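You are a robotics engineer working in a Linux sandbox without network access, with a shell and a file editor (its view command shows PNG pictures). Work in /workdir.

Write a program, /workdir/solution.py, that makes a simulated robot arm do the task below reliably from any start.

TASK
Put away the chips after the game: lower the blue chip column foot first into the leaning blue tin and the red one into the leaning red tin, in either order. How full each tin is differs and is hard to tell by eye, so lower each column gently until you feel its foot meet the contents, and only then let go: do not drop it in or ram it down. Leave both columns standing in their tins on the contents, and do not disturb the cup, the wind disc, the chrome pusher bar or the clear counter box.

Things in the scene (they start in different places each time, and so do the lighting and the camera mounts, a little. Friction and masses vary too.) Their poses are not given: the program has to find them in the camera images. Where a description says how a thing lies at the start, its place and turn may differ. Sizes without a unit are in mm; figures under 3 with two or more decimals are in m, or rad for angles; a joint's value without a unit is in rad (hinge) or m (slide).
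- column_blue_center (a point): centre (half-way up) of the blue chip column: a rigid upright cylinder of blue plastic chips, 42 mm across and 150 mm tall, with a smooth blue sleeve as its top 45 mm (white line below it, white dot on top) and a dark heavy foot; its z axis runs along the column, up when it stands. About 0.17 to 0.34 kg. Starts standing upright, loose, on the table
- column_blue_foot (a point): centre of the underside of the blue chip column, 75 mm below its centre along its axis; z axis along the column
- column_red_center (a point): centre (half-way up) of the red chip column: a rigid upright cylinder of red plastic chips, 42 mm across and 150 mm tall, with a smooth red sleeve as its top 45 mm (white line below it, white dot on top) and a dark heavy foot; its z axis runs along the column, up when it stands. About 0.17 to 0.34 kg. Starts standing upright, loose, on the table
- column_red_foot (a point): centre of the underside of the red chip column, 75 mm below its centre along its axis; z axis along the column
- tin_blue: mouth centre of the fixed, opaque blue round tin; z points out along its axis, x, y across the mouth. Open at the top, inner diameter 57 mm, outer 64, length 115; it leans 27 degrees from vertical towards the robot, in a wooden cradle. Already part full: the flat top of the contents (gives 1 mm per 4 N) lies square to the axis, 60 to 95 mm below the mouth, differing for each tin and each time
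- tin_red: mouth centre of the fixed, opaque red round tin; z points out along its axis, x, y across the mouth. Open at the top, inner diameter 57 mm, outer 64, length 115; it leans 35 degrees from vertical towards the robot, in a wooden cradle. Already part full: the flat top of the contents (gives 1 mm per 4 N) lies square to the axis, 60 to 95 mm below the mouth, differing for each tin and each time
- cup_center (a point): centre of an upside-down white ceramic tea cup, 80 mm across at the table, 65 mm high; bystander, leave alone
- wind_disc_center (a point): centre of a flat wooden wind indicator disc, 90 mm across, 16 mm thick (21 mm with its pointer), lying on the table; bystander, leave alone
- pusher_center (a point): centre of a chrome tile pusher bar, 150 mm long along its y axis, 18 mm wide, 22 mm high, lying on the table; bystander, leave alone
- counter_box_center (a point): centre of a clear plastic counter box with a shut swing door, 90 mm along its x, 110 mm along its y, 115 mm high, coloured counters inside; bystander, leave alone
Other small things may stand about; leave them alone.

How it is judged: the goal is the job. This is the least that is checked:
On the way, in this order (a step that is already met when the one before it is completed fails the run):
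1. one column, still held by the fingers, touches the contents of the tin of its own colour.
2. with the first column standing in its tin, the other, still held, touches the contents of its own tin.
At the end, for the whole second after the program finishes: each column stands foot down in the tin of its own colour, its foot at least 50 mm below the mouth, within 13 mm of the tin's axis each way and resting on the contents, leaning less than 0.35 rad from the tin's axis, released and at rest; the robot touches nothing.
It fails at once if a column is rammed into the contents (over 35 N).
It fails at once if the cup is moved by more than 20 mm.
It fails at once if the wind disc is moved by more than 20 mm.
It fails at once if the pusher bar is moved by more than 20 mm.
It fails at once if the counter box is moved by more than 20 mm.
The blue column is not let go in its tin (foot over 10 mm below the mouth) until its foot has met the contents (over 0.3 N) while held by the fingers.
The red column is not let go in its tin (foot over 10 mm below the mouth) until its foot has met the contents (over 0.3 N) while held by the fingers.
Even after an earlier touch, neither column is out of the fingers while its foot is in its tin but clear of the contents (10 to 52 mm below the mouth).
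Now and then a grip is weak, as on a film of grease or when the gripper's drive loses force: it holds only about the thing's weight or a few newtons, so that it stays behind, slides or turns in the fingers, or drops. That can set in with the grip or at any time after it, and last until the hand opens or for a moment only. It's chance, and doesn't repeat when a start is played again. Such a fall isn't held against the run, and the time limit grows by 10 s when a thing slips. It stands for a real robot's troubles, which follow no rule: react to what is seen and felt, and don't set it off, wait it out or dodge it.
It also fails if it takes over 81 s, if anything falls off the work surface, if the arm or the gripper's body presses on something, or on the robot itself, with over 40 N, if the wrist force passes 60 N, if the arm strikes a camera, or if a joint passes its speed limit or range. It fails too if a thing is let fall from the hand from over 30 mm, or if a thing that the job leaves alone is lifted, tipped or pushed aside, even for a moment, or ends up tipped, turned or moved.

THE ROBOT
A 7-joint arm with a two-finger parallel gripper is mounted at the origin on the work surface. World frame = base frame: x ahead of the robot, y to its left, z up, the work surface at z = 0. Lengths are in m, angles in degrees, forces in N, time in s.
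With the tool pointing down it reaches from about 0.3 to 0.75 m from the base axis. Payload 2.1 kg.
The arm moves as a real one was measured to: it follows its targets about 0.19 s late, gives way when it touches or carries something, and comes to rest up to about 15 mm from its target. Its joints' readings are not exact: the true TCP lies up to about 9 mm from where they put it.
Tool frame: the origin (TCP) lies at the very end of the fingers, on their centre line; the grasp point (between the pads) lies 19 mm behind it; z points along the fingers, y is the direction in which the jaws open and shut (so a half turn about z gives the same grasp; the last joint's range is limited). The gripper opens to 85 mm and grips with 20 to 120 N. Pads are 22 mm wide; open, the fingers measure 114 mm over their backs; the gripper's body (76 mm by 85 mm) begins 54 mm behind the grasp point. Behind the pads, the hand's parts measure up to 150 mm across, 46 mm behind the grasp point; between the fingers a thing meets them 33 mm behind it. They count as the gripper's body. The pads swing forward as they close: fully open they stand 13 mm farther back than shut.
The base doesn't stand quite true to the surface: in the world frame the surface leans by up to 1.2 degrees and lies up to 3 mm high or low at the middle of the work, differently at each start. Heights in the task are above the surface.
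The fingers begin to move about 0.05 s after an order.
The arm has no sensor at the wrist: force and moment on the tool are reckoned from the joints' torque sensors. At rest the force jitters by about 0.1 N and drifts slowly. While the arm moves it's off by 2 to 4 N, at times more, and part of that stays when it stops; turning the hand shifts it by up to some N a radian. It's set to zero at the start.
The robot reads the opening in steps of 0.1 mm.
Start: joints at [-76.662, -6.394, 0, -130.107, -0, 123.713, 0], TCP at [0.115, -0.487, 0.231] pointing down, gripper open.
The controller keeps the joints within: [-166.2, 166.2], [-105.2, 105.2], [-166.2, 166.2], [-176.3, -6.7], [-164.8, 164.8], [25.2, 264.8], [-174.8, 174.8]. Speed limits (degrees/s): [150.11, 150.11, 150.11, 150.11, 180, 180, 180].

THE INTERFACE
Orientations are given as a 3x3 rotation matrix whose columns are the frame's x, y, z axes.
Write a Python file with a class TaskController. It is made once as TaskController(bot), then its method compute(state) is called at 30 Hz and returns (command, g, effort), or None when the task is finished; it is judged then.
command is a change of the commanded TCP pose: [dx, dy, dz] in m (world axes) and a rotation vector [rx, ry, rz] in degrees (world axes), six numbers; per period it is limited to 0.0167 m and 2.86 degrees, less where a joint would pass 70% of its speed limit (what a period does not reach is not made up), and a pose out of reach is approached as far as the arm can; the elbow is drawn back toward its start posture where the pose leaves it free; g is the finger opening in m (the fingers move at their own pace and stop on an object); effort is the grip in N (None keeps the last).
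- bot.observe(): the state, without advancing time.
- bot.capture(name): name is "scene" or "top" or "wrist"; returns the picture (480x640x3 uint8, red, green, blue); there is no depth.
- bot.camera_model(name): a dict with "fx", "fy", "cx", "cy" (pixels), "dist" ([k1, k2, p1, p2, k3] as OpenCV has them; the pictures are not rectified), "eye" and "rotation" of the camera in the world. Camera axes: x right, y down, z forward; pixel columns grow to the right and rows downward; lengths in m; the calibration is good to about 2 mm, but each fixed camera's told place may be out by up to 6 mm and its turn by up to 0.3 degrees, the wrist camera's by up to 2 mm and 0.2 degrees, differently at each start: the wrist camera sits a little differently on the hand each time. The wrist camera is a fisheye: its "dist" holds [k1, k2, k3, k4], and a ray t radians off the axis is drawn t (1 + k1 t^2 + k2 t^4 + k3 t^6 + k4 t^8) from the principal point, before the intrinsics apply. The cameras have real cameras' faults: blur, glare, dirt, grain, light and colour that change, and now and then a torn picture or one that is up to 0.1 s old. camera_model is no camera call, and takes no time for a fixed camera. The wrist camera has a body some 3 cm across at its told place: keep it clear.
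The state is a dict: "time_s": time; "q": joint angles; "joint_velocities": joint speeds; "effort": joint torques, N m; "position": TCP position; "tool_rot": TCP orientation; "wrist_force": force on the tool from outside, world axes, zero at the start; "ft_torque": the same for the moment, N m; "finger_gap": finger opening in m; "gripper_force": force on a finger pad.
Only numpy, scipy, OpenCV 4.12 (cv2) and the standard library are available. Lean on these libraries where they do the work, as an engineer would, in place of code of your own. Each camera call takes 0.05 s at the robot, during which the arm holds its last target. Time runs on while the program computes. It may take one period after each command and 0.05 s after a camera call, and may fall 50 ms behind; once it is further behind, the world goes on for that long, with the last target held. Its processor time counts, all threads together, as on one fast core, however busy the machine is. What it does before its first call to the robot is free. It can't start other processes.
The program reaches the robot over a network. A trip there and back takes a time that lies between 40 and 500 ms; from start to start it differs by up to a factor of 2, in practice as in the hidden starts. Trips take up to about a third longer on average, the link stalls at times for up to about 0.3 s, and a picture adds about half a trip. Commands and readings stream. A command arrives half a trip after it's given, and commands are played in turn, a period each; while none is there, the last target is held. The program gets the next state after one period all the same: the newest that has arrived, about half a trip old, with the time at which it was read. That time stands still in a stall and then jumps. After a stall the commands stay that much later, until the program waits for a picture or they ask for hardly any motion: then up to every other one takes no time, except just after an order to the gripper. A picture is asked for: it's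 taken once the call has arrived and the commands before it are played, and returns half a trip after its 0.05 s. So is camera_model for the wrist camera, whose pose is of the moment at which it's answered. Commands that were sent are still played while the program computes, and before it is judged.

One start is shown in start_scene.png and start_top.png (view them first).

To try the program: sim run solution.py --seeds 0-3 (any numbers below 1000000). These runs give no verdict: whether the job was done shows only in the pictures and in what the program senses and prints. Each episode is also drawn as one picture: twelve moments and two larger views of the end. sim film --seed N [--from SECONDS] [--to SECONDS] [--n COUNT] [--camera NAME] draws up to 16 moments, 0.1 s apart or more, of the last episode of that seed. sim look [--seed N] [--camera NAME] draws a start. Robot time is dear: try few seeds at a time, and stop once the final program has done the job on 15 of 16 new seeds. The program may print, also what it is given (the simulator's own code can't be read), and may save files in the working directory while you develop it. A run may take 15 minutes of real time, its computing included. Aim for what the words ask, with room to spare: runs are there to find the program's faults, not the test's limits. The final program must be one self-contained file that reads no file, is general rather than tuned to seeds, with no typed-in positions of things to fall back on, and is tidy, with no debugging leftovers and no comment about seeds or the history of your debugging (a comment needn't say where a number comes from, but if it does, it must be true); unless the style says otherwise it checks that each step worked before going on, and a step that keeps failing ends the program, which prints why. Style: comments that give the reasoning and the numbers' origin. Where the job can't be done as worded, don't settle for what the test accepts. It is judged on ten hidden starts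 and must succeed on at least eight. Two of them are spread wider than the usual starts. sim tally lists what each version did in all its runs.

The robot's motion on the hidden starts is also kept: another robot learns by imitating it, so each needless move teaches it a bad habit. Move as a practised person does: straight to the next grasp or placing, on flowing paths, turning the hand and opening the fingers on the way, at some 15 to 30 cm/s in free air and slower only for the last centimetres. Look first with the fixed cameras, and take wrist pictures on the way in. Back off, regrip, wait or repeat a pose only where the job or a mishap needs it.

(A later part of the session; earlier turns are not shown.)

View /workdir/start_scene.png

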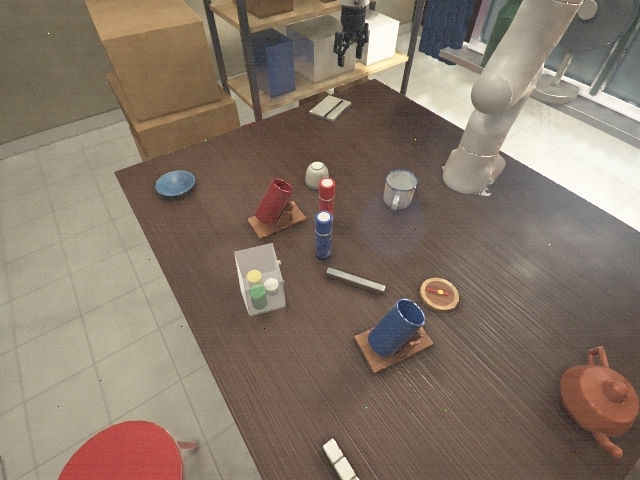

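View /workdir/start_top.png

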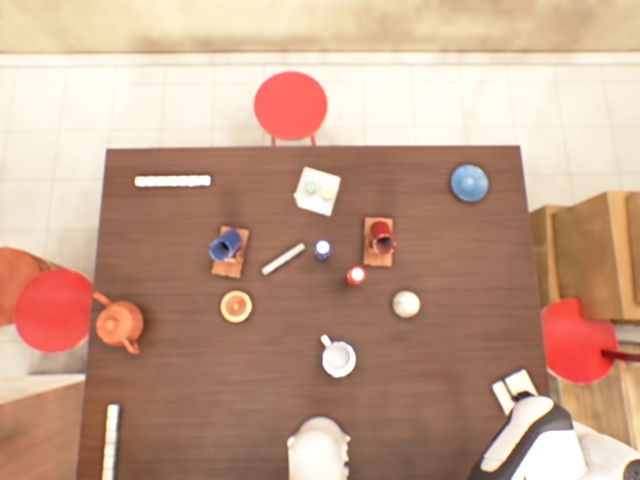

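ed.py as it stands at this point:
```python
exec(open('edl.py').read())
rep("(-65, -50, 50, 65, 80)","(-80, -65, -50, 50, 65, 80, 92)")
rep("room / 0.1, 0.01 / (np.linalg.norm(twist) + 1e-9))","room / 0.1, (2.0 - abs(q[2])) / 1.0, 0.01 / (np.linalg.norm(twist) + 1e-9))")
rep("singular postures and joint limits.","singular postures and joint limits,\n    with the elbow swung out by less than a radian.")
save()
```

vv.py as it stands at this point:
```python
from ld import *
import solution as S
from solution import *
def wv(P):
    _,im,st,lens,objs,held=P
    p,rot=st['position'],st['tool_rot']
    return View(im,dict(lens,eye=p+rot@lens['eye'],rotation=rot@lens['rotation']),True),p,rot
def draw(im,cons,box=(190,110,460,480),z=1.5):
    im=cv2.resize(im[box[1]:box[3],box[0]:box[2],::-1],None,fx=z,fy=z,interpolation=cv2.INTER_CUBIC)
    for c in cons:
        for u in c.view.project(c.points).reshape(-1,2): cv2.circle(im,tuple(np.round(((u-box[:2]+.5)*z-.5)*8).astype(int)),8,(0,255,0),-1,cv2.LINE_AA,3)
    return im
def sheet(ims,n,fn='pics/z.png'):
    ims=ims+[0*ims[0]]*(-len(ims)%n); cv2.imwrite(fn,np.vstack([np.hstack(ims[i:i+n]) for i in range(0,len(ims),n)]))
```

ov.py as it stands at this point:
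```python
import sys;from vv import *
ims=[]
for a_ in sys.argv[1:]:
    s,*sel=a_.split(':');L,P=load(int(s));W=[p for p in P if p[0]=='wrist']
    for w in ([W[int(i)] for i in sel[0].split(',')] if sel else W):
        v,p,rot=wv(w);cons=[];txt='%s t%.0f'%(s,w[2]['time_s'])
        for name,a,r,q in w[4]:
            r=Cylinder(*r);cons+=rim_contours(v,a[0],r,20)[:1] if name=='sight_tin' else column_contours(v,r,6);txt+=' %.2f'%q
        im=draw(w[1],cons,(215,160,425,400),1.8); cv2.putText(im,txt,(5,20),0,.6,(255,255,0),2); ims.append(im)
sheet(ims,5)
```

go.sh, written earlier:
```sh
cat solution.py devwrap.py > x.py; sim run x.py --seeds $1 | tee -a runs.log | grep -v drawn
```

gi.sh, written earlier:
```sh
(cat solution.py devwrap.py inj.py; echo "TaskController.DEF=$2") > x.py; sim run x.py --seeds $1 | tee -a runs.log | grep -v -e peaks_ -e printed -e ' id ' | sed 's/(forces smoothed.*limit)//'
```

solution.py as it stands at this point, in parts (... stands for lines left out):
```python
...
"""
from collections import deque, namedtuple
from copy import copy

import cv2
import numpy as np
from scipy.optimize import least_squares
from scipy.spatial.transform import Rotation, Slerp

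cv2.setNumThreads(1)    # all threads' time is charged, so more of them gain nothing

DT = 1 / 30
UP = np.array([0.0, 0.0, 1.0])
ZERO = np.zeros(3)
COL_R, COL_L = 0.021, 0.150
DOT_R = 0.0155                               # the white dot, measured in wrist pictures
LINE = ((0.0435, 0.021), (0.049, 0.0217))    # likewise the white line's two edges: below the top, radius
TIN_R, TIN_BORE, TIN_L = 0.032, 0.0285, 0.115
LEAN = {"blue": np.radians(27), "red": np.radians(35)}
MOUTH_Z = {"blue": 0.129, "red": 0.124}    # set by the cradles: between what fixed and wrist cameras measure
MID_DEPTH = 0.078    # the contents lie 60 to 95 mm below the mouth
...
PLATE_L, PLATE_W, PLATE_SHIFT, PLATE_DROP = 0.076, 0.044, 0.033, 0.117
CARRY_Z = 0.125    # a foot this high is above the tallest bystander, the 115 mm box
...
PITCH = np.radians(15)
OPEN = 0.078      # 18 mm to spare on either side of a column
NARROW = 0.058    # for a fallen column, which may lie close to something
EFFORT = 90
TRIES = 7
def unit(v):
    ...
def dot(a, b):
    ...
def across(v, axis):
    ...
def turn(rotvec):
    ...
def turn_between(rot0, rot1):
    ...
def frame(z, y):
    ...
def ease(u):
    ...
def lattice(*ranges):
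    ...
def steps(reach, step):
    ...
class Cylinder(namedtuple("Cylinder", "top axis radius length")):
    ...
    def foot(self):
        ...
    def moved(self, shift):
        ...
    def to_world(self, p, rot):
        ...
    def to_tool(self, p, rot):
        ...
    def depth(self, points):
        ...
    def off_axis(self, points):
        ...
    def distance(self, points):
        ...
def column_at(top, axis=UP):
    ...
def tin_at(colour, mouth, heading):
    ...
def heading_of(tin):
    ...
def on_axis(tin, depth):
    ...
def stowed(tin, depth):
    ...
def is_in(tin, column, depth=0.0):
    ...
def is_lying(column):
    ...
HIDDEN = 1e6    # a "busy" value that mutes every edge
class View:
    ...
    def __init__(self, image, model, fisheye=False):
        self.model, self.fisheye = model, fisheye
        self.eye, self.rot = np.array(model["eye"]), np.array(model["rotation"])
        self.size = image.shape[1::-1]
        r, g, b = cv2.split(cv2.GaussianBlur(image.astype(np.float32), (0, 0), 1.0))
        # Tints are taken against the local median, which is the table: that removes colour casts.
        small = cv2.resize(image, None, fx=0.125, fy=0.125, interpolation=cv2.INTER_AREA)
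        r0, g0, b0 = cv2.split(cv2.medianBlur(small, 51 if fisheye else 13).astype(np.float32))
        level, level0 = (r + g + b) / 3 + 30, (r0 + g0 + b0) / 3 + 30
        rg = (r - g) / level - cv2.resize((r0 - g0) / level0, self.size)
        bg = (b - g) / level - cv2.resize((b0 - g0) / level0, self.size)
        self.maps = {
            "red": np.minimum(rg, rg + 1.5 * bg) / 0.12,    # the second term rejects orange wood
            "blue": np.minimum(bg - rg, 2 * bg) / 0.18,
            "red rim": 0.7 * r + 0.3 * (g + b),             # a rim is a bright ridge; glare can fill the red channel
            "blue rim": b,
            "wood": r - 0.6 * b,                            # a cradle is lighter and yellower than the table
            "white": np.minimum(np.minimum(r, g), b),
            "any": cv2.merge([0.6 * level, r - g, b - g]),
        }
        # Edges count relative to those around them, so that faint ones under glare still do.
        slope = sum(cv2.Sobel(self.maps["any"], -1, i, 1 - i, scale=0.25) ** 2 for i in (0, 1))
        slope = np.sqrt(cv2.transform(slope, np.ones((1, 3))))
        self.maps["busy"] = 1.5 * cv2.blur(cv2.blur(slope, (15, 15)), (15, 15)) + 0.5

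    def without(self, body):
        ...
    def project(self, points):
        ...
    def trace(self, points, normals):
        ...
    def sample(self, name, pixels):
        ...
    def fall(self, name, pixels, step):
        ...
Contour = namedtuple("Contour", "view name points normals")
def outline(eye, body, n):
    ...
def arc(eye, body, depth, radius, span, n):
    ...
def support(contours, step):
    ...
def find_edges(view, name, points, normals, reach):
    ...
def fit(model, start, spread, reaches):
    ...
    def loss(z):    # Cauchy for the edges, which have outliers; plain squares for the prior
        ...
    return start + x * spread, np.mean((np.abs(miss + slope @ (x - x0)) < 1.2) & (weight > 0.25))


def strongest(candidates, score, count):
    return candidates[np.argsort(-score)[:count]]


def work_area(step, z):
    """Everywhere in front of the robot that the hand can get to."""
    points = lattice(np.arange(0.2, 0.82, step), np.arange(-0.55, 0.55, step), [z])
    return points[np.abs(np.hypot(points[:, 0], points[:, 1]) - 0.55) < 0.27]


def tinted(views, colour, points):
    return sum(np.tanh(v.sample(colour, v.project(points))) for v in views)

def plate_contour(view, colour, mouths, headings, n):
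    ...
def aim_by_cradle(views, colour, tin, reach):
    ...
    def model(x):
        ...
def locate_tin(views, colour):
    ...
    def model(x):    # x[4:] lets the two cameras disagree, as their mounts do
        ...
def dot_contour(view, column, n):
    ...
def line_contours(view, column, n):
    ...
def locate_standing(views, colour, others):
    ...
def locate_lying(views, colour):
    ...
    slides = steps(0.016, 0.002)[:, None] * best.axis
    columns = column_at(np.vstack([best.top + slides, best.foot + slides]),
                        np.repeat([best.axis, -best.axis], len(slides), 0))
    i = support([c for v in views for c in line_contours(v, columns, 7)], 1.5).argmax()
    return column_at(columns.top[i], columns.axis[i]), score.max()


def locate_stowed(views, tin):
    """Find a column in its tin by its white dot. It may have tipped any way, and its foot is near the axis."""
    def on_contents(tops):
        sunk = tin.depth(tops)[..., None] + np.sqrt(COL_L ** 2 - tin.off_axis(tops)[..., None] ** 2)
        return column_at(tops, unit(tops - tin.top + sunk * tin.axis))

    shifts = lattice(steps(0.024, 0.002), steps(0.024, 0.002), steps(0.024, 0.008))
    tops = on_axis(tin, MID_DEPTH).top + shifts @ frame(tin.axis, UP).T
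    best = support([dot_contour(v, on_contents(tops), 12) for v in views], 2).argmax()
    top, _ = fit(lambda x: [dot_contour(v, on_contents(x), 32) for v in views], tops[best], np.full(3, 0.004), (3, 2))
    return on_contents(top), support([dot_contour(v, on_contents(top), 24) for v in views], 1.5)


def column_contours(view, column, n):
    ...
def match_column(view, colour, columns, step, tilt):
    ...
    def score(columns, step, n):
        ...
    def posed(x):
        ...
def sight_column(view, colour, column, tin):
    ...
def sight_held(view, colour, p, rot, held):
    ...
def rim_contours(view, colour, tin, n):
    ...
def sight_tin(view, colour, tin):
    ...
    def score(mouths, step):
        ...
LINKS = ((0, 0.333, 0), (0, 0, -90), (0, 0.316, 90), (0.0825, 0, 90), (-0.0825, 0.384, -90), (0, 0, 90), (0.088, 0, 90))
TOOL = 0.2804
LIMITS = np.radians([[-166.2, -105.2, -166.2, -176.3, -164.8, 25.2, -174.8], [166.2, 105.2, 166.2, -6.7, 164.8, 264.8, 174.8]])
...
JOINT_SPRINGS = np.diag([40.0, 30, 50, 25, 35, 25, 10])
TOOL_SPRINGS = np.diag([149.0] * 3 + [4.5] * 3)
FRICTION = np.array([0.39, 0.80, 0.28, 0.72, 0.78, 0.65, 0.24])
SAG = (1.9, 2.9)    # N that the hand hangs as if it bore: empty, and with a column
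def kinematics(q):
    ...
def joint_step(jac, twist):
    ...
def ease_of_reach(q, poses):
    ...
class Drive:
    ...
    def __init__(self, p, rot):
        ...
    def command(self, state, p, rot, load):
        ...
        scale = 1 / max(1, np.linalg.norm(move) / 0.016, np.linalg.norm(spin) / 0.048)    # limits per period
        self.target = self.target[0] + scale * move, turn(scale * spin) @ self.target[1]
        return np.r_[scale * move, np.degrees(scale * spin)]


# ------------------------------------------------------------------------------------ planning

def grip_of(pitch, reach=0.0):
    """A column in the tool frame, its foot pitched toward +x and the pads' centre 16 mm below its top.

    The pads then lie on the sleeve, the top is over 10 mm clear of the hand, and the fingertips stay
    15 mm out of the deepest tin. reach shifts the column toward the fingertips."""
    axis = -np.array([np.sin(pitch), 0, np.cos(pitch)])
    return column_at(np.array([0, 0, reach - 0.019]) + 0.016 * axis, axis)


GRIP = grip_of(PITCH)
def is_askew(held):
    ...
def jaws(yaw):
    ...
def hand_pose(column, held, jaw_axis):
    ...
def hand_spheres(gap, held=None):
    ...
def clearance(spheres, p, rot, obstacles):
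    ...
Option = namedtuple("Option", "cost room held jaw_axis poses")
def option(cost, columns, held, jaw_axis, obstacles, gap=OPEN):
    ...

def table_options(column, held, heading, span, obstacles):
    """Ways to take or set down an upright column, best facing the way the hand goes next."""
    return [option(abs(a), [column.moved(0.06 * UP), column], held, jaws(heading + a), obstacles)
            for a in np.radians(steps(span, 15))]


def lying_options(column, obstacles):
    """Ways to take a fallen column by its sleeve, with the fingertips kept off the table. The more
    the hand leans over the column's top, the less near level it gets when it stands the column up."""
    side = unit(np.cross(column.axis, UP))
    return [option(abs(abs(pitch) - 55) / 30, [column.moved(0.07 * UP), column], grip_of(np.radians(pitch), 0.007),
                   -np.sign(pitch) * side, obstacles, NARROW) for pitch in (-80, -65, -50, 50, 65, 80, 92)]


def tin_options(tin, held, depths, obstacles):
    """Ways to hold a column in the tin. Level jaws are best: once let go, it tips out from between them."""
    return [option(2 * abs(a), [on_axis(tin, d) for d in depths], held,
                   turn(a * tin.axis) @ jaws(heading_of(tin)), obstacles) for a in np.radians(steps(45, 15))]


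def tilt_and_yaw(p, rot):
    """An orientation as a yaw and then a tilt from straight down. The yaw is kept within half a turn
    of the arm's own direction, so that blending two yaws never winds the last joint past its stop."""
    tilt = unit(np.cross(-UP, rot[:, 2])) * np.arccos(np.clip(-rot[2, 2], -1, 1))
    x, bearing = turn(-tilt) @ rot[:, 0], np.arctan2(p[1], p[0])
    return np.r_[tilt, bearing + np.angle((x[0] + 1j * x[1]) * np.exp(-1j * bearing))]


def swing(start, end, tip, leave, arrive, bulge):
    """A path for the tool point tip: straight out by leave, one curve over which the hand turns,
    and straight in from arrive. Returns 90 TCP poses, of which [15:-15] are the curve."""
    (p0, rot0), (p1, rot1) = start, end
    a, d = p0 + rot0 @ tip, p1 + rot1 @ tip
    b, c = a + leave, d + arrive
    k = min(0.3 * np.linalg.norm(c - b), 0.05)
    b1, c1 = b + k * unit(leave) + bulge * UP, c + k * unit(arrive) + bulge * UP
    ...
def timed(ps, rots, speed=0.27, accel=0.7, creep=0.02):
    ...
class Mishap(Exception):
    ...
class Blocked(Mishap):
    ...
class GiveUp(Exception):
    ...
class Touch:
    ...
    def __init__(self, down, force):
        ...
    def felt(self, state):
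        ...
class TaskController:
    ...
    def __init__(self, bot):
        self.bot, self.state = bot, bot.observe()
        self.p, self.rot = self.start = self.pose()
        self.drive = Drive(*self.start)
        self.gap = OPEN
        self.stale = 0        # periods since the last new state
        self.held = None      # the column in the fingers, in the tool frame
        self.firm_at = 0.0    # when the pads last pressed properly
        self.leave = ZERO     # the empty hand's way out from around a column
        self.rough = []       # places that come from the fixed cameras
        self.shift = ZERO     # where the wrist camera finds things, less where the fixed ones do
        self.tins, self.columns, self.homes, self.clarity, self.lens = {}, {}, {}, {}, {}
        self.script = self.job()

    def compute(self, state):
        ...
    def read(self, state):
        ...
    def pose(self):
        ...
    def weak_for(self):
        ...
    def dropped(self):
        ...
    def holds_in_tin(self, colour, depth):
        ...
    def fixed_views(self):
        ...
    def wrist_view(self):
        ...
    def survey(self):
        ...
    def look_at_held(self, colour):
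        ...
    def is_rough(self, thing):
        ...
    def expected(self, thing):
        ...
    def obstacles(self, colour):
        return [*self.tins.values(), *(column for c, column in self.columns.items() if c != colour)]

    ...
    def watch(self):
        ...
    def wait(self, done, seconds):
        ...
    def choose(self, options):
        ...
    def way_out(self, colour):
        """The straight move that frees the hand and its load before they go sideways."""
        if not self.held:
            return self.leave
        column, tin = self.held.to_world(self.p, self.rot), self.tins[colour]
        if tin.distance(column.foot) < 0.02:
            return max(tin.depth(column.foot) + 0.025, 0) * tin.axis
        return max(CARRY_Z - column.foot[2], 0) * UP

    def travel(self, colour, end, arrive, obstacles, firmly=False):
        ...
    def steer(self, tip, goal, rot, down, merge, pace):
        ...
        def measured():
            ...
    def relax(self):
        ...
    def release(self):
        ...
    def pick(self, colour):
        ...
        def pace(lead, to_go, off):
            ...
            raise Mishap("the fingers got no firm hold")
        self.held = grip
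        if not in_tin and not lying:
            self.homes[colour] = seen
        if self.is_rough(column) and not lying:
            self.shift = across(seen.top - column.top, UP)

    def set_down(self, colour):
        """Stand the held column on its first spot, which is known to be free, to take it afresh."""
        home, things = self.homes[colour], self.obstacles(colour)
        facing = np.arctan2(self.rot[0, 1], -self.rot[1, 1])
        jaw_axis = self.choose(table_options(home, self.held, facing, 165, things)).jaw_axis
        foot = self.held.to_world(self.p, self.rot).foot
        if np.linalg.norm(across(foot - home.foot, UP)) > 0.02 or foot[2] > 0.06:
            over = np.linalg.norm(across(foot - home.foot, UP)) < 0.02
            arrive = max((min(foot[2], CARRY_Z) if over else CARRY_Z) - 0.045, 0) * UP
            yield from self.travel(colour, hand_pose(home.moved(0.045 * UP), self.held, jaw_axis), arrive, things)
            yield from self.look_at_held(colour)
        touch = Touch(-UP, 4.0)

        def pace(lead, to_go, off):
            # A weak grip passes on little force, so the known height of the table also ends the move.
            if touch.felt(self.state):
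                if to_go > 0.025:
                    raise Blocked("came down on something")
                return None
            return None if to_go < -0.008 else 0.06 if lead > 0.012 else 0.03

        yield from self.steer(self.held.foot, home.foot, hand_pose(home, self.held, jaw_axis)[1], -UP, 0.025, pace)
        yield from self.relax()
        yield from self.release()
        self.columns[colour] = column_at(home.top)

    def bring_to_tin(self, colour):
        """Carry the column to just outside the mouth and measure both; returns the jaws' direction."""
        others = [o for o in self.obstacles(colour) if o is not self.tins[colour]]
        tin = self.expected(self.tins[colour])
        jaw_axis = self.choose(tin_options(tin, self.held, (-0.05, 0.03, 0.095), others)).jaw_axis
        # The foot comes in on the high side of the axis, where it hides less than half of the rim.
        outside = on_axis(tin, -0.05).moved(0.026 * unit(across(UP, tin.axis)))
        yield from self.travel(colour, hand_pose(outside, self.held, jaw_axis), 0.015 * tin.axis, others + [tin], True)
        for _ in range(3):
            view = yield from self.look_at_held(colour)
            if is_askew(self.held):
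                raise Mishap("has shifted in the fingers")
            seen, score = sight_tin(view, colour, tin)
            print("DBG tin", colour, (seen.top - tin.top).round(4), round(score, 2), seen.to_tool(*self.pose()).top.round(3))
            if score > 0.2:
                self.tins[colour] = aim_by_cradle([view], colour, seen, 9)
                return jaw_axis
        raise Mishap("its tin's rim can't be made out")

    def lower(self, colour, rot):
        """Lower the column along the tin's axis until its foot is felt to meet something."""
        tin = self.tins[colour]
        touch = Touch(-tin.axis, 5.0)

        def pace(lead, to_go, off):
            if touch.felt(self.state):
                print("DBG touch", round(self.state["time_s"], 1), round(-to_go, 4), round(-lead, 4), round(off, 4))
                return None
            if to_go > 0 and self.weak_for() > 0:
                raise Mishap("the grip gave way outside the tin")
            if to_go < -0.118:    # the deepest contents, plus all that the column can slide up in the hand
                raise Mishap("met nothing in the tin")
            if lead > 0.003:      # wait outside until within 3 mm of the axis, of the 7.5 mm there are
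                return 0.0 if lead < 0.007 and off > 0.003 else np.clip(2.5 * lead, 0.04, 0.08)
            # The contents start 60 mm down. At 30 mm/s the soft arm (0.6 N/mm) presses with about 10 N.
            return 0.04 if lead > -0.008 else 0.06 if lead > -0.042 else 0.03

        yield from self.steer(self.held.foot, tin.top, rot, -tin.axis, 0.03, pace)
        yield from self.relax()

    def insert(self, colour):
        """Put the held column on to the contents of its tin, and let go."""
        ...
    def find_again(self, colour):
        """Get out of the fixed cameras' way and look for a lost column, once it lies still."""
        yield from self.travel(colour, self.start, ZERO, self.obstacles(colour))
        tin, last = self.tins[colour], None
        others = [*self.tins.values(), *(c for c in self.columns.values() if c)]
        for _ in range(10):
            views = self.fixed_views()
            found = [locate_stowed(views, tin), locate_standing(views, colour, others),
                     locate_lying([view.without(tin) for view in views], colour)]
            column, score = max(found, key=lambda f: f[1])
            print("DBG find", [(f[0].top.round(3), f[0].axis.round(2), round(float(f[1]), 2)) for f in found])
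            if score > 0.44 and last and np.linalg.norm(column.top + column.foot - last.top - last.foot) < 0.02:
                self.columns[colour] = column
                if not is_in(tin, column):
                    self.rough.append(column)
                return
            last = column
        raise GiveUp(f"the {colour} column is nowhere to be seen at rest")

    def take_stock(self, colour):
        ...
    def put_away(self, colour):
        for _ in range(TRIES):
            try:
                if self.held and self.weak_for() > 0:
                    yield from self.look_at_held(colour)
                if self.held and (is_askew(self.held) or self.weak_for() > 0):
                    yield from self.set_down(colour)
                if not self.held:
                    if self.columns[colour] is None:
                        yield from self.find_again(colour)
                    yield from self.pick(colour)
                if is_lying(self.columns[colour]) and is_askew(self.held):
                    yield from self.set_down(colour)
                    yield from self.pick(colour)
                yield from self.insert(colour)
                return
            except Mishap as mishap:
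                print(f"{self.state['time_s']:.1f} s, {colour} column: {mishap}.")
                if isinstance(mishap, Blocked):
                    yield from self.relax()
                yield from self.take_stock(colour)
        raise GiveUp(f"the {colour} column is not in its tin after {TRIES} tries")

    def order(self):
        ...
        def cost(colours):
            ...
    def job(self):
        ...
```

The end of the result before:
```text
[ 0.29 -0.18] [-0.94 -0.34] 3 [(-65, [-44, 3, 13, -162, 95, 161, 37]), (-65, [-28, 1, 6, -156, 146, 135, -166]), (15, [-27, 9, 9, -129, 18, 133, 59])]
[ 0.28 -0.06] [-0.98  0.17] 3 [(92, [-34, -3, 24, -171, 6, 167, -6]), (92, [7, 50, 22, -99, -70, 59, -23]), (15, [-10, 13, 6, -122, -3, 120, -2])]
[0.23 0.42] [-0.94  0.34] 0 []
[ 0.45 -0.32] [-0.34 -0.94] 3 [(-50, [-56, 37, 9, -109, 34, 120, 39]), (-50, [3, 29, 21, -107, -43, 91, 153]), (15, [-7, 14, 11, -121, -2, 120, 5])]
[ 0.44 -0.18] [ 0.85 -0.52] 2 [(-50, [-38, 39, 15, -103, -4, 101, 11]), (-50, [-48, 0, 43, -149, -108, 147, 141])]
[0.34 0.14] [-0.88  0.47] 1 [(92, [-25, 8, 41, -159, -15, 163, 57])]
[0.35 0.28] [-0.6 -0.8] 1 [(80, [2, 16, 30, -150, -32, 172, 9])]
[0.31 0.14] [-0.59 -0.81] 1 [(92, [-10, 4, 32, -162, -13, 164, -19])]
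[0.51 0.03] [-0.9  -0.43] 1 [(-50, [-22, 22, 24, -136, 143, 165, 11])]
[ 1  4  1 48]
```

```bash
cd /workdir; F="grep -v -e cradle -e survey -e DBG.grip -e drawn"; sh gi.sh 9 "('carry',.046,7,0)" | $F;  sh gi.sh 13-15 "('carry',.046,7,0)"| $F; sh gi.sh 16 "('near',.04205,12,1)"| $F; sh go.sh 24 | $F
```

```text
seed 9: ran (45.81 s, 0.82 s of it while the program computed)
  peaks : {'wrist_N': 9.62, 'joint_speed': 0.43}
    DBG choose 1 1.61 0.79
    DBG col blue 3.3 [ 0.0031 -0.0131 -0.0026] [0. 0. 1.] 0.7
    DBG choose 1 1.79 0.0
    INJECT ('carry', 0.046, 7, 0) 6.1083
    6.5 s, blue column: the grip has gone weak.
    6.6 s, blue column: slipped out of the fingers.
    DBG find [(array([ 0.481, -0.11 ,  0.199]), array([-0.56, -0.09,  0.82]), 0.33), (array([0.709, 0.005, 0.15 ]), array([0., 0., 1.]), 0.41), (array([ 0.276, -0.147,  0.021]), array([-0.98, -0.17, -0.  ]), 0.88)]
    DBG find [(array([ 0.48 , -0.11 ,  0.199]), array([-0.57, -0.09,  0.82]), 0.32), (array([0.709, 0.007, 0.15 ]), array([0., 0., 1.]), 0.41), (array([ 0.275, -0.136,  0.021]), array([-1., -0., -0.]), 0.88)]
    DBG choose 1 1.28 1.23
    DBG col blue 13.0 [ 0.0112 -0.0117 -0.002 ] [-0.99 -0.1  -0.01] 0.75
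    DBG choose 1 0.1 2.89
    DBG held 19.7 [-0.0165  0.0006 -0.0159] [ 0.1335 -0.0009 -0.0162] 0.47
    DBG choose 1 1.78 0.31
    DBG col blue 26.3 [ 0.0063 -0.0061  0.0005] [0. 0. 1.] 0.89
    DBG choose 1 1.91 0.0
    DBG held 29.6 [-0.0021  0.0002 -0.0376] [ 0.0334 -0.      0.1082] 0.78
    DBG tin blue [ 0.005   0.004  -0.0022] 0.53 [ 0.033 -0.005  0.174]
    DBG touch 33.4 0.0772 0.0911 0.0006
    DBG choose 1 1.89 0.26
    DBG col red 35.7 [ 0.016  -0.0004 -0.0025] [0. 0. 1.] 0.89
    DBG choose 1 1.91 0.0
    DBG held 39.8 [-0.0037  0.0003 -0.0365] [ 0.0331 -0.0003  0.1089] 0.85
    DBG tin red [ 0.0012  0.0001 -0.0028] 0.41 [ 0.031 -0.005  0.168]
    DBG touch 43.2 0.0691 0.0819 0.0002
    DBG final 0.99
    Both columns were let go on the contents of their tins.
1 run
seed 13: ran (12.72 s, 0.48 s of it while the program computed)
  peaks : {'wrist_N': 4.2, 'joint_speed': 0.24}
    DBG choose 1 1.49 0.0
    DBG col red 3.7 [ 0.0116 -0.0074 -0.0026] [0. 0. 1.] 0.88
    DBG choose 1 1.53 0.0
    INJECT ('carry', 0.046, 7, 0) 6.3083
    6.6 s, red column: the grip has gone weak.
    DBG held 6.8 [ 0.0044 -0.0017 -0.0425] [0.044  0.0033 0.1021] 0.29
    7.0 s, red column: slipped out of the fingers.
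    DBG find [(array([0.521, 0.239, 0.155]), array([-0.63,  0.09,  0.78]), 0.67), (array([0.624, 0.134, 0.15 ]), array([0., 0., 1.]), 0.59), (array([0.676, 0.17 , 0.021]), array([0.77, 0.64, 0.  ]), 0.94)]
    DBG find [(array([0.521, 0.242, 0.156]), array([-0.62,  0.11,  0.78]), 0.69), (array([0.624, 0.135, 0.15 ]), array([0., 0., 1.]), 0.59), (array([0.676, 0.17 , 0.021]), array([0.77, 0.64, 0.  ]), 0.93)]
    Stopping: there is no way for the hand that is both free and within reach.
seed 14: ran (11.96 s, 0.42 s of it while the program computed)
  peaks : {'wrist_N': 6.44, 'joint_speed': 0.34}
    DBG choose 1 1.53 0.0
    DBG col red 3.5 [ 0.0101 -0.0082 -0.0028] [0. 0. 1.] 0.79
    DBG choose 1 1.46 0.0
    INJECT ('carry', 0.046, 7, 0) 6.0
    6.3 s, red column: the grip has gone weak.
    6.5 s, red column: slipped out of the fingers.
    DBG find [(array([0.573, 0.101, 0.168]), array([-0.5 ,  0.11,  0.86]), 0.62), (array([0.41, 0.16, 0.15]), array([0., 0., 1.]), 0.36), (array([0.447, 0.194, 0.021]), array([0.17, 0.98, 0.  ]), 0.72)]
    DBG find [(array([0.572, 0.101, 0.168]), array([-0.51,  0.11,  0.86]), 0.62), (array([0.41, 0.16, 0.15]), array([0., 0., 1.]), 0.33), (array([0.448, 0.194, 0.021]), array([0.17, 0.98, 0.  ]), 0.75)]
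    Stopping: there is no way for the hand that is both free and within reach.
seed 15: ran (22.62 s, 0.54 s of it while the program computed)
  peaks : {'wrist_N': 34.42, 'joint_speed': 0.3}
    DBG choose 1 1.46 0.0
    DBG col blue 3.9 [ 0.0072 -0.0161 -0.0048] [0. 0. 1.] 0.85
    DBG choose 1 1.73 0.0
    INJECT ('carry', 0.046, 7, 0) 6.4333
    6.9 s, blue column: the grip has gone weak.
    7.2 s, blue column: slipped out of the fingers.
    DBG find [(array([0.586, 0.165, 0.174]), array([-0.54, -0.09,  0.84]), 0.67), (array([0.702, 0.043, 0.15 ]), array([0., 0., 1.]), 0.59), (array([0.771, 0.021, 0.021]), array([ 0.87, -0.5 , -0.  ]), 0.99)]
    DBG find [(array([0.586, 0.165, 0.174]), array([-0.54, -0.09,  0.84]), 0.68), (array([0.702, 0.043, 0.15 ]), array([0., 0., 1.]), 0.59), (array([0.771, 0.021, 0.021]), array([ 0.87, -0.5 , -0.  ]), 0.99)]
    DBG choose 3 1.64 1.23
    16.9 s, blue column: the hand ran into something.
    DBG choose 3 1.53 1.23
    DBG col blue 17.8 [ 0.0054 -0.0069 -0.0029] [ 0.88 -0.47  0.02] 0.88
    18.3 s, blue column: a finger came down on something.
    DBG choose 3 1.48 1.23
    19.7 s, blue column: the hand ran into something.
    DBG choose 3 1.5 1.23
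    20.4 s, blue column: the hand ran into something.
    DBG choose 3 1.51 1.23
    21.1 s, blue column: the hand ran into something.
    Stopping: the blue column is not in its tin after 7 tries.
3 run
seed 16: ran (36.18 s, 0.84 s of it while the program computed)
  peaks : {'wrist_N': 6.81, 'joint_speed': 0.49}
    DBG choose 1 1.55 0.0
    DBG col red 3.6 [ 0.0091 -0.0123 -0.001 ] [0. 0. 1.] 0.91
    DBG choose 1 1.58 0.0
    INJECT ('near', 0.04205, 12, 1) 7.4
    DBG held 7.7 [-0.0084  0.001  -0.0039] [-0.0143  0.0018  0.146 ] 0.53
    7.7 s, red column: has shifted in the fingers.
    DBG held 7.9 [ 0.0145  0.0012 -0.0544] [ 0.0073 -0.0018  0.0954] 0.27
    DBG held 8.2 [ 0.0001  0.0025 -0.0503] [-0.0085  0.0036  0.0994] 0.32
    DBG choose 1 1.73 0.0
    8.6 s, red column: slipped out of the fingers.
    DBG find [(array([0.519, 0.197, 0.168]), array([-0.69, -0.15,  0.71]), 0.3), (array([0.515, 0.195, 0.15 ]), array([0., 0., 1.]), 0.46), (array([0.418, 0.559, 0.021]), array([0.98, 0.17, 0.  ]), 0.34)]
    DBG find [(array([0.536, 0.203, 0.155]), array([-0.66, -0.12,  0.75]), 0.48), (array([0.515, 0.195, 0.15 ]), array([0., 0., 1.]), 0.48), (array([0.554, 0.167, 0.021]), array([ 0.98, -0.17, -0.  ]), 0.35)]
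    DBG choose 1 1.53 0.0
    DBG col red 17.4 [ 0.0141 -0.0082 -0.0011] [0. 0. 1.] 0.78
    DBG choose 1 1.68 0.0
    DBG held 20.7 [-0.0067  0.0016 -0.0367] [ 0.0336 -0.0009  0.1077] 0.79
    DBG tin red [0.0062 0.0128 0.0013] 0.41 [ 0.038 -0.011  0.17 ]
    DBG touch 24.3 0.0791 0.0892 0.0004
    DBG choose 1 1.91 0.0
    DBG col blue 26.6 [ 0.0087 -0.0078 -0.0017] [0. 0. 1.] 0.8
    DBG choose 1 1.81 0.0
    DBG held 30.4 [-0.0047  0.0015 -0.0368] [0.0355 0.0005 0.1077] 0.77
    DBG tin blue [0.0051 0.0037 0.0048] 0.53 [ 0.037 -0.005  0.161]
    DBG touch 33.6 0.0639 0.0804 0.0008
    DBG final 1.0
    Both columns were let go on the contents of their tins.
1 run
seed 24: ran (22.86 s, 0.42 s of it while the program computed)
  peaks (forces smoothed over 0.04 s; joint_speed as a share of its limit): {'wrist_N': 5.9, 'joint_speed': 0.34}
  printed:
    id 858998
    DBG choose 1 1.62 0.52
    DBG col red 3.2 [ 0.0028 -0.0126 -0.0043] [0. 0. 1.] 0.38
    DBG choose 1 1.42 0.0
    DBG held 7.9 [-0.0055  0.0033 -0.0336] [0.0336 0.0017 0.1112] 0.65
    DBG tin red [0.0186 0.0005 0.0049] 0.22 [ 0.049 -0.008  0.167]
    DBG touch 10.8 0.061 0.0739 0.0021
    DBG choose 1 1.87 0.0
    DBG col blue 13.2 [ 0.0075 -0.0127 -0.0029] [0. 0. 1.] 0.85
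    DBG choose 1 1.78 0.0
    DBG held 16.9 [-0.0069  0.0029 -0.0402] [ 0.0359 -0.001   0.1036] 0.75
    DBG tin blue [0.0011 0.0001 0.0043] 0.37 [ 0.03  -0.001  0.165]
    DBG touch 20.1 0.068 0.0804 0.0014
    DBG final 0.39
    Both columns were let go on the contents of their tins.
1 run
```

```bash
cd /workdir; cat > ed.py <<'E'
exec(open('edl.py').read())
rep("from scipy.spatial.transform","from scipy.spatial import cKDTree\nfrom scipy.spatial.transform")
rep('''        # Edges count relative''','''        self.maps["pale"] = (self.maps["white"] + 30) / cv2.resize(np.minimum(np.minimum(r0, g0), b0) + 30, self.size)
        # Edges count relative''')
rep('''def locate_stowed(''','''class Clutter:
    """Where the bystanders may be. All are paler than the table, so: what looks pale in both fixed views."""

    def __init__(self, views, column):
        points = np.vstack([work_area(0.008, z) for z in (0.015, 0.04, 0.065, 0.09, 0.11)])
        pale = np.min([v.sample("pale", v.project(points.reshape(5, -1, 3))).ravel() for v in views], 0) > 1.25
        self.tree = cKDTree(points[pale & (column.distance(points) > 0.01)])

    def distance(self, points):
        return self.tree.query(points, distance_upper_bound=0.1)[0]


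def locate_stowed(''')
rep('''                if not is_in(tin, column):
                    self.rough.append(column)
''','''                self.clutter = [Clutter(views, column)] if is_lying(column) else []
                if not is_in(tin, column):
                    self.rough.append(column)
''')
rep("        self.rough = []  ","        self.clutter = []     # only needed for a fallen column; otherwise the hand stays above it all\n        self.rough = []  ")
rep("return [*self.tins.values(), *(column for c, column in self.columns.items() if c != colour)]","return [*self.tins.values(), *(column for c, column in self.columns.items() if c != colour), *self.clutter]")
rep("        self.columns[colour] = column_at(home.top)\n\n    def bring","        self.columns[colour], self.clutter = column_at(home.top), []\n\n    def bring")
rep('''        for _ in range(TRIES):
            try:''','''        bumps = 0
        for _ in range(TRIES):
            try:''')
rep('''                    yield from self.relax()
                yield from self.take_stock''','''                    yield from self.relax()
                    bumps += 1
                    if bumps > 1:
                        raise GiveUp(f"something unseen is in the way of the {colour} column")
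                yield from self.take_stock''')
save()
E
python3 ed.py; cat > z.py <<'E'
from vv import *
import solution as S
S.print=lambda *a:0
ims=[]
for s,c in ((9,'blue'),(13,'red'),(14,'red'),(15,'blue'),(10,'blue'),(11,'red'),(12,'red'),(8,'red')):
    P=[p for p in load(s)[1] if p[0]!='wrist'];V0=[View(p[1],p[3]) for p in P[:2]];V=[View(p[1],p[3]) for p in P[-2:]];T={k:locate_tin(V0,k)[0] for k in LEAN}
    col=locate_lying([v.without(T[c]) for v in V],c)[0];cl=Clutter(V,col);o=locate_standing(V0,'red' if c=='blue' else 'blue',T.values())[0]
    print(s,[round(x.room*1e3) for x in lying_options(col,[*T.values(),o])],[round(x.room*1e3) for x in lying_options(col,[*T.values(),o,cl])])
    im=P[-1][1][...,::-1].copy()
    for u,z in zip(V[1].project(cl.tree.data),cl.tree.data[:,2]): im[int(u[1]),int(u[0])]=(0,255-z*2000,z*2200)
    ims.append(cv2.resize(im[130:410,160:480],None,fx=1.5,fy=1.5,interpolation=0))
sheet(ims,4,'pics/z2.png')
E
python3 z.py; python3 ov.py 24
```

View /workdir/pics/z2.png

View /workdir/pics/z.png

```text
9 [150, 184, 187, 187, 186, 178, 165] [-10, -16, -7, -7, -16, -10, -3]
13 [-12, -11, -9, -9, -11, -12, -13] [-12, -11, -9, -9, -11, -12, -13]
14 [-31, -43, -39, -39, -43, -31, -15] [-36, -43, -44, -44, -43, -36, -18]
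15 [96, 109, 109, 109, 109, 107, 97] [-15, -16, -11, -11, -16, -15, -18]
10 [-47, -45, -39, -39, -45, -47, -41] [-47, -45, -39, -39, -45, -47, -41]
11 [125, 132, 138, 138, 132, 125, 119] [-29, -28, -12, -12, -28, -29, -14]
12 [172, 210, 221, 221, 220, 207, 188] [172, 210, 221, 221, 220, 207, 188]
8 [72, 81, 82, 82, 81, 72, 63] [-15, -20, -19, -19, -20, -15, -17]
```

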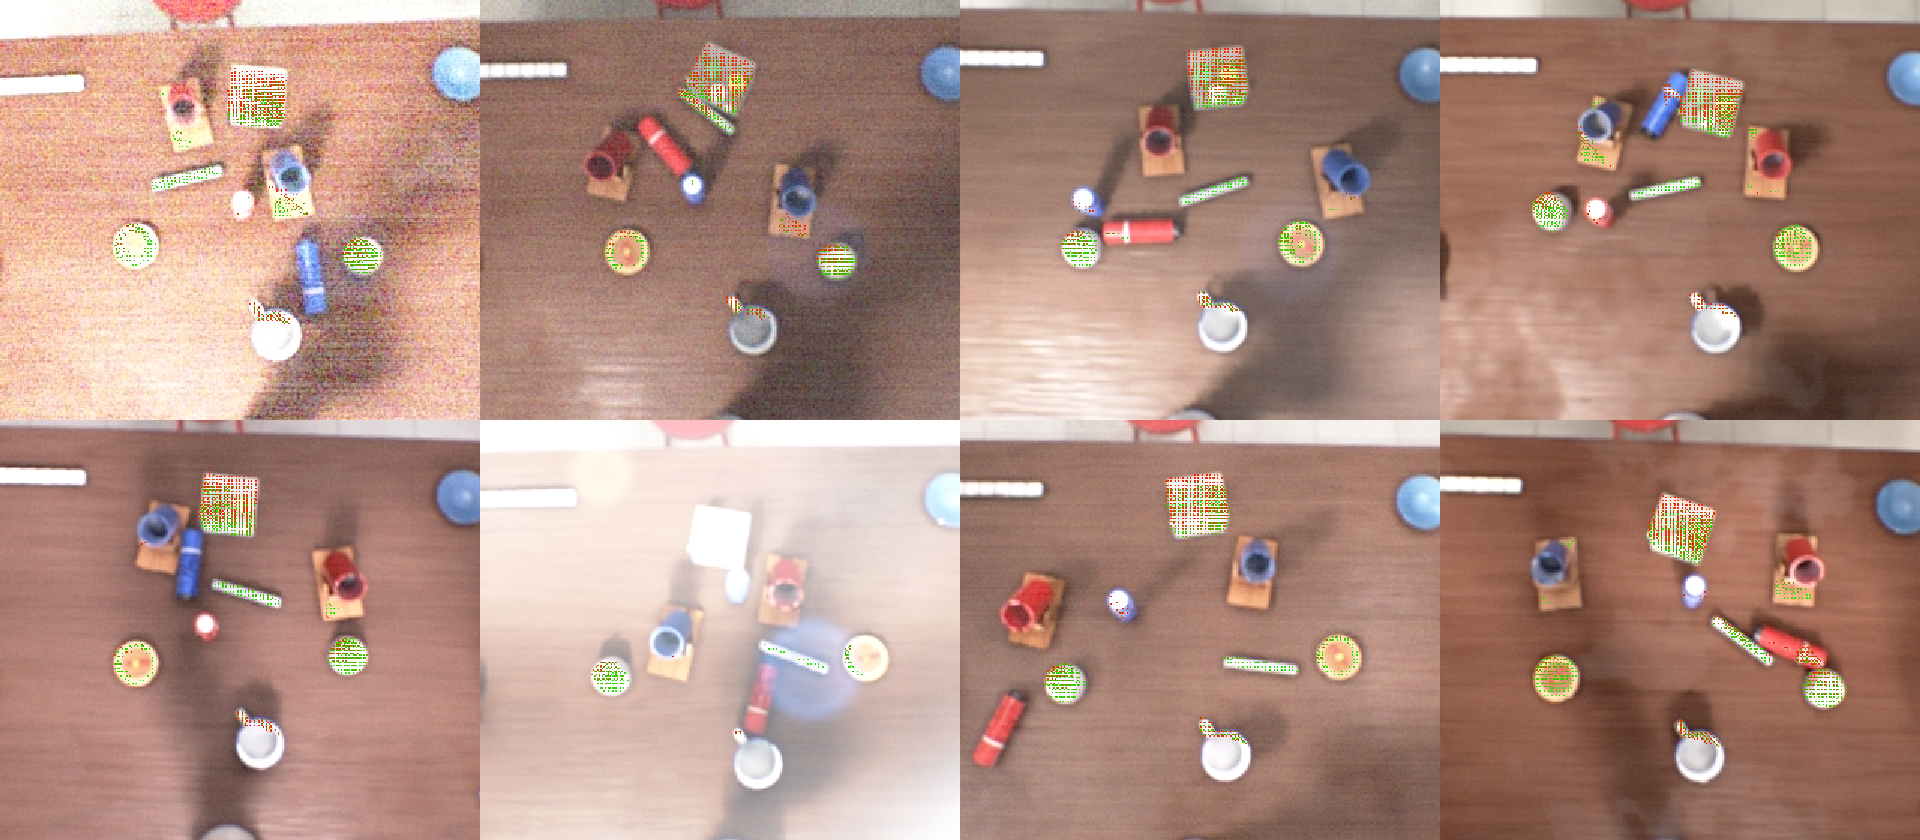

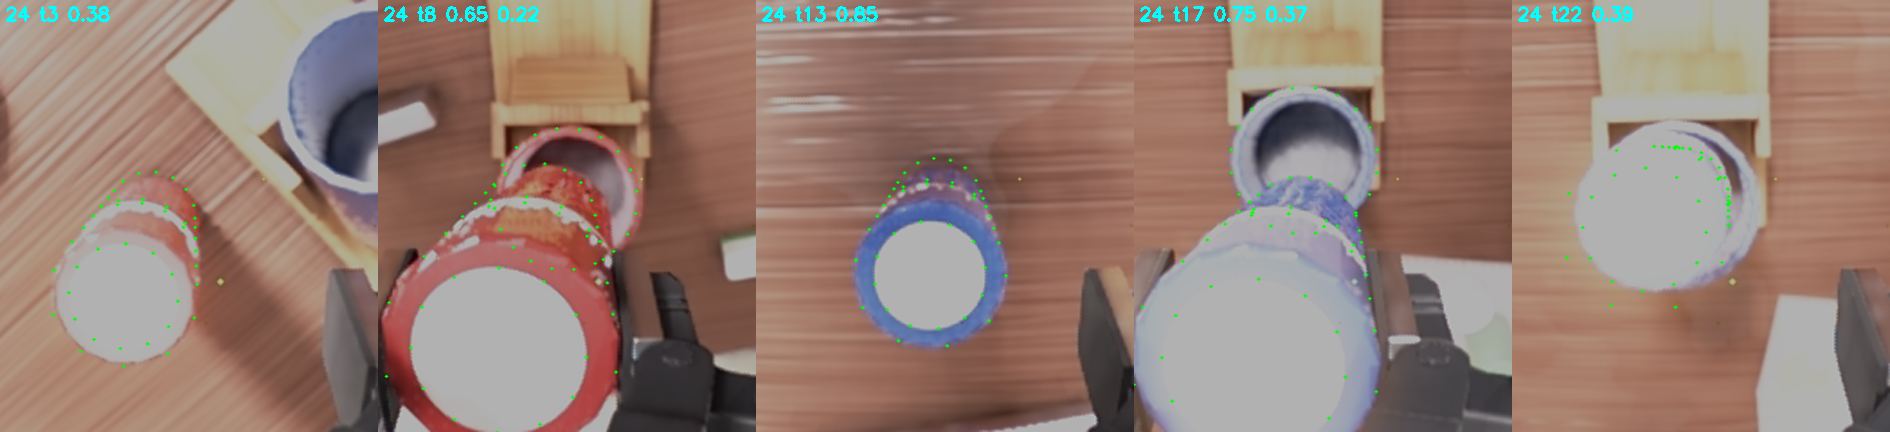

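```bash
cd /workdir; cat > ed.py <<'E'
exec(open('edl.py').read())
rep('''def work_area(step, z):
    """Everywhere in front of the robot that the hand can get to."""
    points = lattice(np.arange(0.2, 0.82, step), np.arange(-0.55, 0.55, step), [z])
    return points[np.abs(np.hypot(points[:, 0], points[:, 1]) - 0.55) < 0.27]''','''def work_area(step, z, near=0.28, far=0.82):
    """Points at height z in front of the robot, by default as far as the hand can get."""
    points = lattice(np.arange(0.15, far, step), steps(0.55, step), [z])
    radius = np.hypot(points[:, 0], points[:, 1])
    return points[(radius > near) & (radius < far)]''')
rep("work_area(0.008, z) for","work_area(0.008, z, 0.15) for")
rep("(column.distance(points) > 0.01)","(column.distance(points * [1, 1, 0] + COL_R * UP) > 0.006)")
rep("distance_upper_bound=0.1)","distance_upper_bound=0.2)")
rep("def grip_of(pitch, reach=0.0):","def grip_of(pitch, reach=0.0, below=0.016):");rep("+ 0.016 * axis, axis)","+ below * axis, axis)")
between("def lying_options","\n\ndef tin_options",'''def lying_options(column, obstacles):
    """Ways to take a fallen column, with the fingertips kept off the table.

    Best is by the sleeve, the hand leaning over the top, so that it can stand the column up without
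    getting level. Failing that, it is taken from straight above wherever there is room."""
    grips = [(abs(abs(pitch) - 55) / 30, pitch, 0.016) for pitch in (-65, -50, 50, 65)]
    grips += [(2 + 30 * abs(below - 0.08), pitch, below) for pitch in (-90, 90) for below in np.arange(0.04, 0.13, 0.02)]
    side = unit(np.cross(column.axis, UP))
    return [option(cost, [column.moved(0.07 * UP), column], grip_of(np.radians(pitch), 0.007, below),
                   -np.sign(pitch) * side, obstacles, NARROW) for cost, pitch, below in grips]


def laying_options(held, near, obstacles):
    """Ways to lay a column on a clear patch at easy reach, best with its top away from the robot."""
    spots = work_area(0.02, COL_R, 0.42, 0.56)
    room = np.min([o.distance(spots) for o in obstacles], 0)
    spot = spots[(10 * np.minimum(room, 0.14) - np.linalg.norm(spots - near, axis=1) / 4).argmax()]
    options = []
    for a in np.radians(steps(90, 30)):
        axis = turn(a * UP) @ unit(across(spot, UP))
        column = column_at(spot + COL_L / 2 * axis, axis)
        options.append(option(abs(a), [column.moved(0.06 * UP), column], held,
                              np.sign(held.axis[0]) * np.cross(axis, UP), obstacles))
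    return options
''')
between("    def set_down(self","    def bring_to_tin",'''    def set_down(self, colour):
        """Put the held column down to take it afresh: upright on its first spot, which is known to
        be free, or lying if it is held too far from its top for that."""
        things, now = self.obstacles(colour), self.held.to_world(self.p, self.rot)
        if self.held.depth(ZERO) > 0.038 and abs(self.held.axis[2]) < 0.2:
            options = laying_options(self.held, now.foot, things)
        else:
            options = table_options(self.homes[colour], self.held, tilt_and_yaw(self.p, self.rot)[3] - np.pi * 0, 165, things)
        choice = self.choose(options)
        place = self.held.to_world(*choice.poses[-1])
        over = np.linalg.norm(across(now.foot - place.foot, UP)) < 0.02 and now.axis @ place.axis > 0.9
        if not over or now.foot[2] > 0.06:
            arrive = max((min(now.foot[2], CARRY_Z) if over else CARRY_Z + place.foot[2]) - place.foot[2] - 0.045, 0) * UP
            yield from self.travel(colour, hand_pose(place.moved(0.045 * UP), self.held, choice.jaw_axis), arrive, things)
            if not is_lying(place):
                yield from self.look_at_held(colour)
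        touch = Touch(-UP, 4.0)

        def pace(lead, to_go, off):
            # A weak grip passes on little force, so the known height of the table also ends the move.
            if touch.felt(self.state):
                if to_go > 0.025:
                    raise Blocked("came down on something")
                return None
            return None if to_go < -0.012 else 0.06 if lead > 0.012 else 0.03

        yield from self.steer(self.held.foot, place.foot, hand_pose(place, self.held, choice.jaw_axis)[1], -UP, 0.025, pace)
        yield from self.relax()
        yield from self.release()
        self.columns[colour] = place
        self.leave = 0.06 * UP
        if not is_lying(place):
            self.clutter = []

''')
rep(" - np.pi * 0, 165",", 165")
rep('''                if is_lying(self.columns[colour]) and is_askew(self.held):
''','''                for _ in range(2):    # laid clear, then stood up
                    if is_lying(self.columns[colour]):
    ''')
rep('''                    yield from self.set_down(colour)
                    yield from self.pick(colour)
''','''                    yield from self.set_down(colour)
                        yield from self.pick(colour)
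''')
rep('''                yield from self.insert(colour)
''','''                if is_lying(self.columns[colour]):
                    raise Mishap("still can't be taken by its sleeve")
                yield from self.insert(colour)
''')
rep("return max(CARRY_Z - column.foot[2], 0) * UP","return max(CARRY_Z + COL_R * is_lying(column) - column.foot[2], 0) * UP")
rep("        if tin.distance(column.foot) < 0.02:","        if tin.distance(column.foot) < 0.02 and column.axis @ tin.axis > 0.9:")
save()
E
python3 ed.py; sed -n '/def put_away/,/def order/p' solution.py;  F="grep -v -e cradle -e survey -e DBG.grip -e drawn -e DBG.find";sh gi.sh 13-15 "('carry',.046,7,0)"| $F; sh gi.sh 11 "('carry',.046,7,0)"| $F
```

```text
    def put_away(self, colour):
        bumps = 0
        for _ in range(TRIES):
            try:
                if self.held and self.weak_for() > 0:
                    yield from self.look_at_held(colour)
                if self.held and (is_askew(self.held) or self.weak_for() > 0):
                    yield from self.set_down(colour)
                if not self.held:
                    if self.columns[colour] is None:
                        yield from self.find_again(colour)
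                    yield from self.pick(colour)
                for _ in range(2):    # laid clear, then stood up
                    if is_lying(self.columns[colour]):
                        yield from self.set_down(colour)
                        yield from self.pick(colour)
                if is_lying(self.columns[colour]):
                    raise Mishap("still can't be taken by its sleeve")
                yield from self.insert(colour)
                return
            except Mishap as mishap:
                print(f"{self.state['time_s']:.1f} s, {colour} column: {mishap}.")
                if isinstance(mishap, Blocked):
                    yield from self.relax()
                    bumps += 1
                    if bumps > 1:
                        raise GiveUp(f"something unseen is in the way of the {colour} column")
                yield from self.take_stock(colour)
        raise GiveUp(f"the {colour} column is not in its tin after {TRIES} tries")

    def order(self):
seed 13: ran (12.67 s, 0.46 s of it while the program computed)
  peaks : {'wrist_N': 4.16, 'joint_speed': 0.24}
    DBG choose 1 1.49 0.0
    DBG col red 3.8 [ 0.0116 -0.0075 -0.0029] [0. 0. 1.] 0.88
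    DBG choose 1 1.53 0.0
    INJECT ('carry', 0.046, 7, 0) 6.3167
    6.7 s, red column: the grip has gone weak.
    6.8 s, red column: slipped out of the fingers.
    Stopping: there is no way for the hand that is both free and within reach.
seed 14: ran (57.32 s, 0.92 s of it while the program computed)
  peaks : {'wrist_N': 15.14, 'joint_speed': 0.6}
    DBG choose 1 1.53 0.0
    DBG col red 3.5 [ 0.0101 -0.0082 -0.0028] [0. 0. 1.] 0.8
    DBG choose 1 1.47 0.0
    INJECT ('carry', 0.046, 7, 0) 6.0
    6.3 s, red column: the grip has gone weak.
    6.5 s, red column: slipped out of the fingers.
    DBG choose 1 1.75 3.43
    DBG col red 15.1 [ 0.0104 -0.008  -0.0064] [-0.    1.   -0.05] 0.54
    DBG choose 1 1.77 0.0
    DBG choose 1 1.03 0.17
    DBG col red 24.3 [ 0.0112 -0.0004 -0.005 ] [ 0.67  0.74 -0.01] 0.62
    DBG choose 11 1.1 2.36
    DBG held 31.9 [-0.009   0.0005 -0.006 ] [-0.1214  0.0003  0.0934] 0.42
    DBG choose 1 1.63 0.0
    DBG col red 37.5 [-0.0034  0.0031 -0.0009] [0. 0. 1.] 0.76
    DBG choose 1 1.48 0.0
    DBG held 41.1 [-0.0066  0.0004 -0.0378] [0.0299 0.0011 0.1078] 0.84
    DBG tin red [0.0033 0.0019 0.0065] 0.42 [0.03  0.005 0.16 ]
    DBG touch 44.1 0.0704 0.08 0.0011
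    DBG choose 1 1.87 0.0
    DBG col blue 46.5 [ 0.0105 -0.0093 -0.0052] [0. 0. 1.] 0.82
    DBG choose 1 1.59 0.0
    DBG held 51.3 [-0.005   0.0005 -0.0385] [0.0352 0.     0.106 ] 0.8
    DBG tin blue [-0.0034 -0.0025  0.0031] 0.57 [0.025 0.    0.157]
    DBG touch 54.7 0.0757 0.0838 0.0017
    DBG final 1.0
    Both columns were let go on the contents of their tins.
seed 15: ran (54.87 s, 0.96 s of it while the program computed)
  peaks : {'wrist_N': 9.59, 'joint_speed': 0.69}
    DBG choose 1 1.46 0.0
    DBG col blue 3.9 [ 0.0072 -0.0161 -0.0048] [0. 0. 1.] 0.85
    DBG choose 1 1.73 0.0
    INJECT ('carry', 0.046, 7, 0) 6.4333
    6.9 s, blue column: the grip has gone weak.
    7.2 s, blue column: slipped out of the fingers.
    DBG choose 1 1.65 8.62
    DBG col blue 15.7 [ 0.0092 -0.0057  0.0013] [ 0.89 -0.46 -0.02] 0.62
    DBG choose 1 1.34 0.0
    DBG choose 1 1.72 0.17
    DBG col blue 24.5 [ 0.0112 -0.0007 -0.003 ] [ 0.68  0.74 -0.01] 0.68
    DBG choose 2 1.48 1.31
    DBG held 30.7 [-0.0094 -0.0013 -0.0021] [-0.1239  0.002   0.0948] 0.38
    DBG held 30.9 [-0.0101  0.0007 -0.0042] [-0.123   0.0003  0.0946] 0.44
    DBG choose 8 0.57 1.57
    DBG col blue 35.6 [ 0.005  0.002 -0.   ] [0. 0. 1.] 0.88
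    DBG choose 1 1.91 0.0
    DBG held 39.9 [-0.0042  0.0031 -0.0385] [0.0339 0.0016 0.1065] 0.88
    DBG tin blue [0.0073 0.0071 0.0046] 0.56 [ 0.03  -0.011  0.165]
    DBG touch 42.7 0.0594 0.0724 0.0025
    DBG choose 1 1.96 0.0
    DBG col red 44.9 [ 0.0127 -0.0066 -0.002 ] [0. 0. 1.] 0.8
    DBG choose 1 1.46 0.0
    DBG held 49.0 [-0.0048  0.0034 -0.0375] [ 0.0363 -0.0019  0.1067] 0.8
    DBG tin red [-0.0025 -0.0077  0.001 ] 0.45 [0.029 0.011 0.165]
    DBG touch 52.3 0.0687 0.08 0.0006
    DBG final 1.0
    Both columns were let go on the contents of their tins.
3 run
seed 11: ran (74.26 s, 1.45 s of it while the program computed)
  peaks : {'wrist_N': 23.28, 'joint_speed': 0.68}
    DBG choose 1 1.45 0.0
    DBG col red 3.7 [ 0.0091  0.0002 -0.0056] [0. 0. 1.] 0.71
    DBG choose 1 1.26 0.48
    INJECT ('carry', 0.046, 7, 0) 6.8333
    7.3 s, red column: the grip has gone weak.
    7.7 s, red column: slipped out of the fingers.
    DBG choose 2 1.28 2.0
    DBG col red 14.3 [ 0.0051 -0.0082 -0.0038] [-0.97  0.26 -0.02] 0.6
    DBG choose 1 1.66 0.52
    DBG choose 1 1.72 0.17
    DBG col red 25.5 [-0.0901  0.0955  0.    ] [-0.57  0.82 -0.02] 0.12
    DBG col red 25.7 [-0.12    0.1399  0.0016] [-0.56  0.83  0.01] 0.12
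    DBG col red 25.9 [-0.0943  0.1379  0.0006] [-0.7   0.71 -0.01] 0.14
    25.9 s, red column: isn't where it was expected.
    DBG choose 1 1.69 0.17
    DBG col red 31.0 [ 0.001  -0.0092 -0.0063] [ 0.66 -0.75  0.01] 0.6
    40.1 s, red column: the hand doesn't settle on its line.
    DBG choose 1 1.98 0.17
    DBG col red 41.5 [-0.0012  0.0014 -0.0061] [ 0.66 -0.75 -0.01] 0.61
    DBG choose 4 1.76 1.31
    DBG held 47.9 [-0.01   0.    -0.009] [-0.1239  0.      0.0887] 0.5
    DBG choose 2 0.35 1.57
    DBG col red 52.8 [-0.0035 -0.002  -0.0048] [0. 0. 1.] 0.77
    DBG choose 1 1.26 0.48
    DBG held 57.5 [-0.0078  0.001  -0.0377] [ 0.0324 -0.0035  0.1068] 0.9
    DBG tin red [ 0.0057 -0.0031  0.005 ] 0.4 [ 0.033 -0.     0.165]
    DBG touch 61.1 0.0844 0.0959 0.0004
    DBG choose 1 1.91 1.03
    DBG col blue 63.5 [ 0.0136  0.0003 -0.0045] [0. 0. 1.] 0.78
    DBG choose 1 1.8 0.0
    DBG held 68.1 [-0.0037  0.0005 -0.0361] [0.0357 0.0008 0.1086] 0.92
    DBG tin blue [0.0058 0.0016 0.0007] 0.57 [ 0.035 -0.005  0.167]
    DBG touch 71.7 0.072 0.0823 0.0011
    DBG final 1.0
    Both columns were let go on the contents of their tins.
1 run
```

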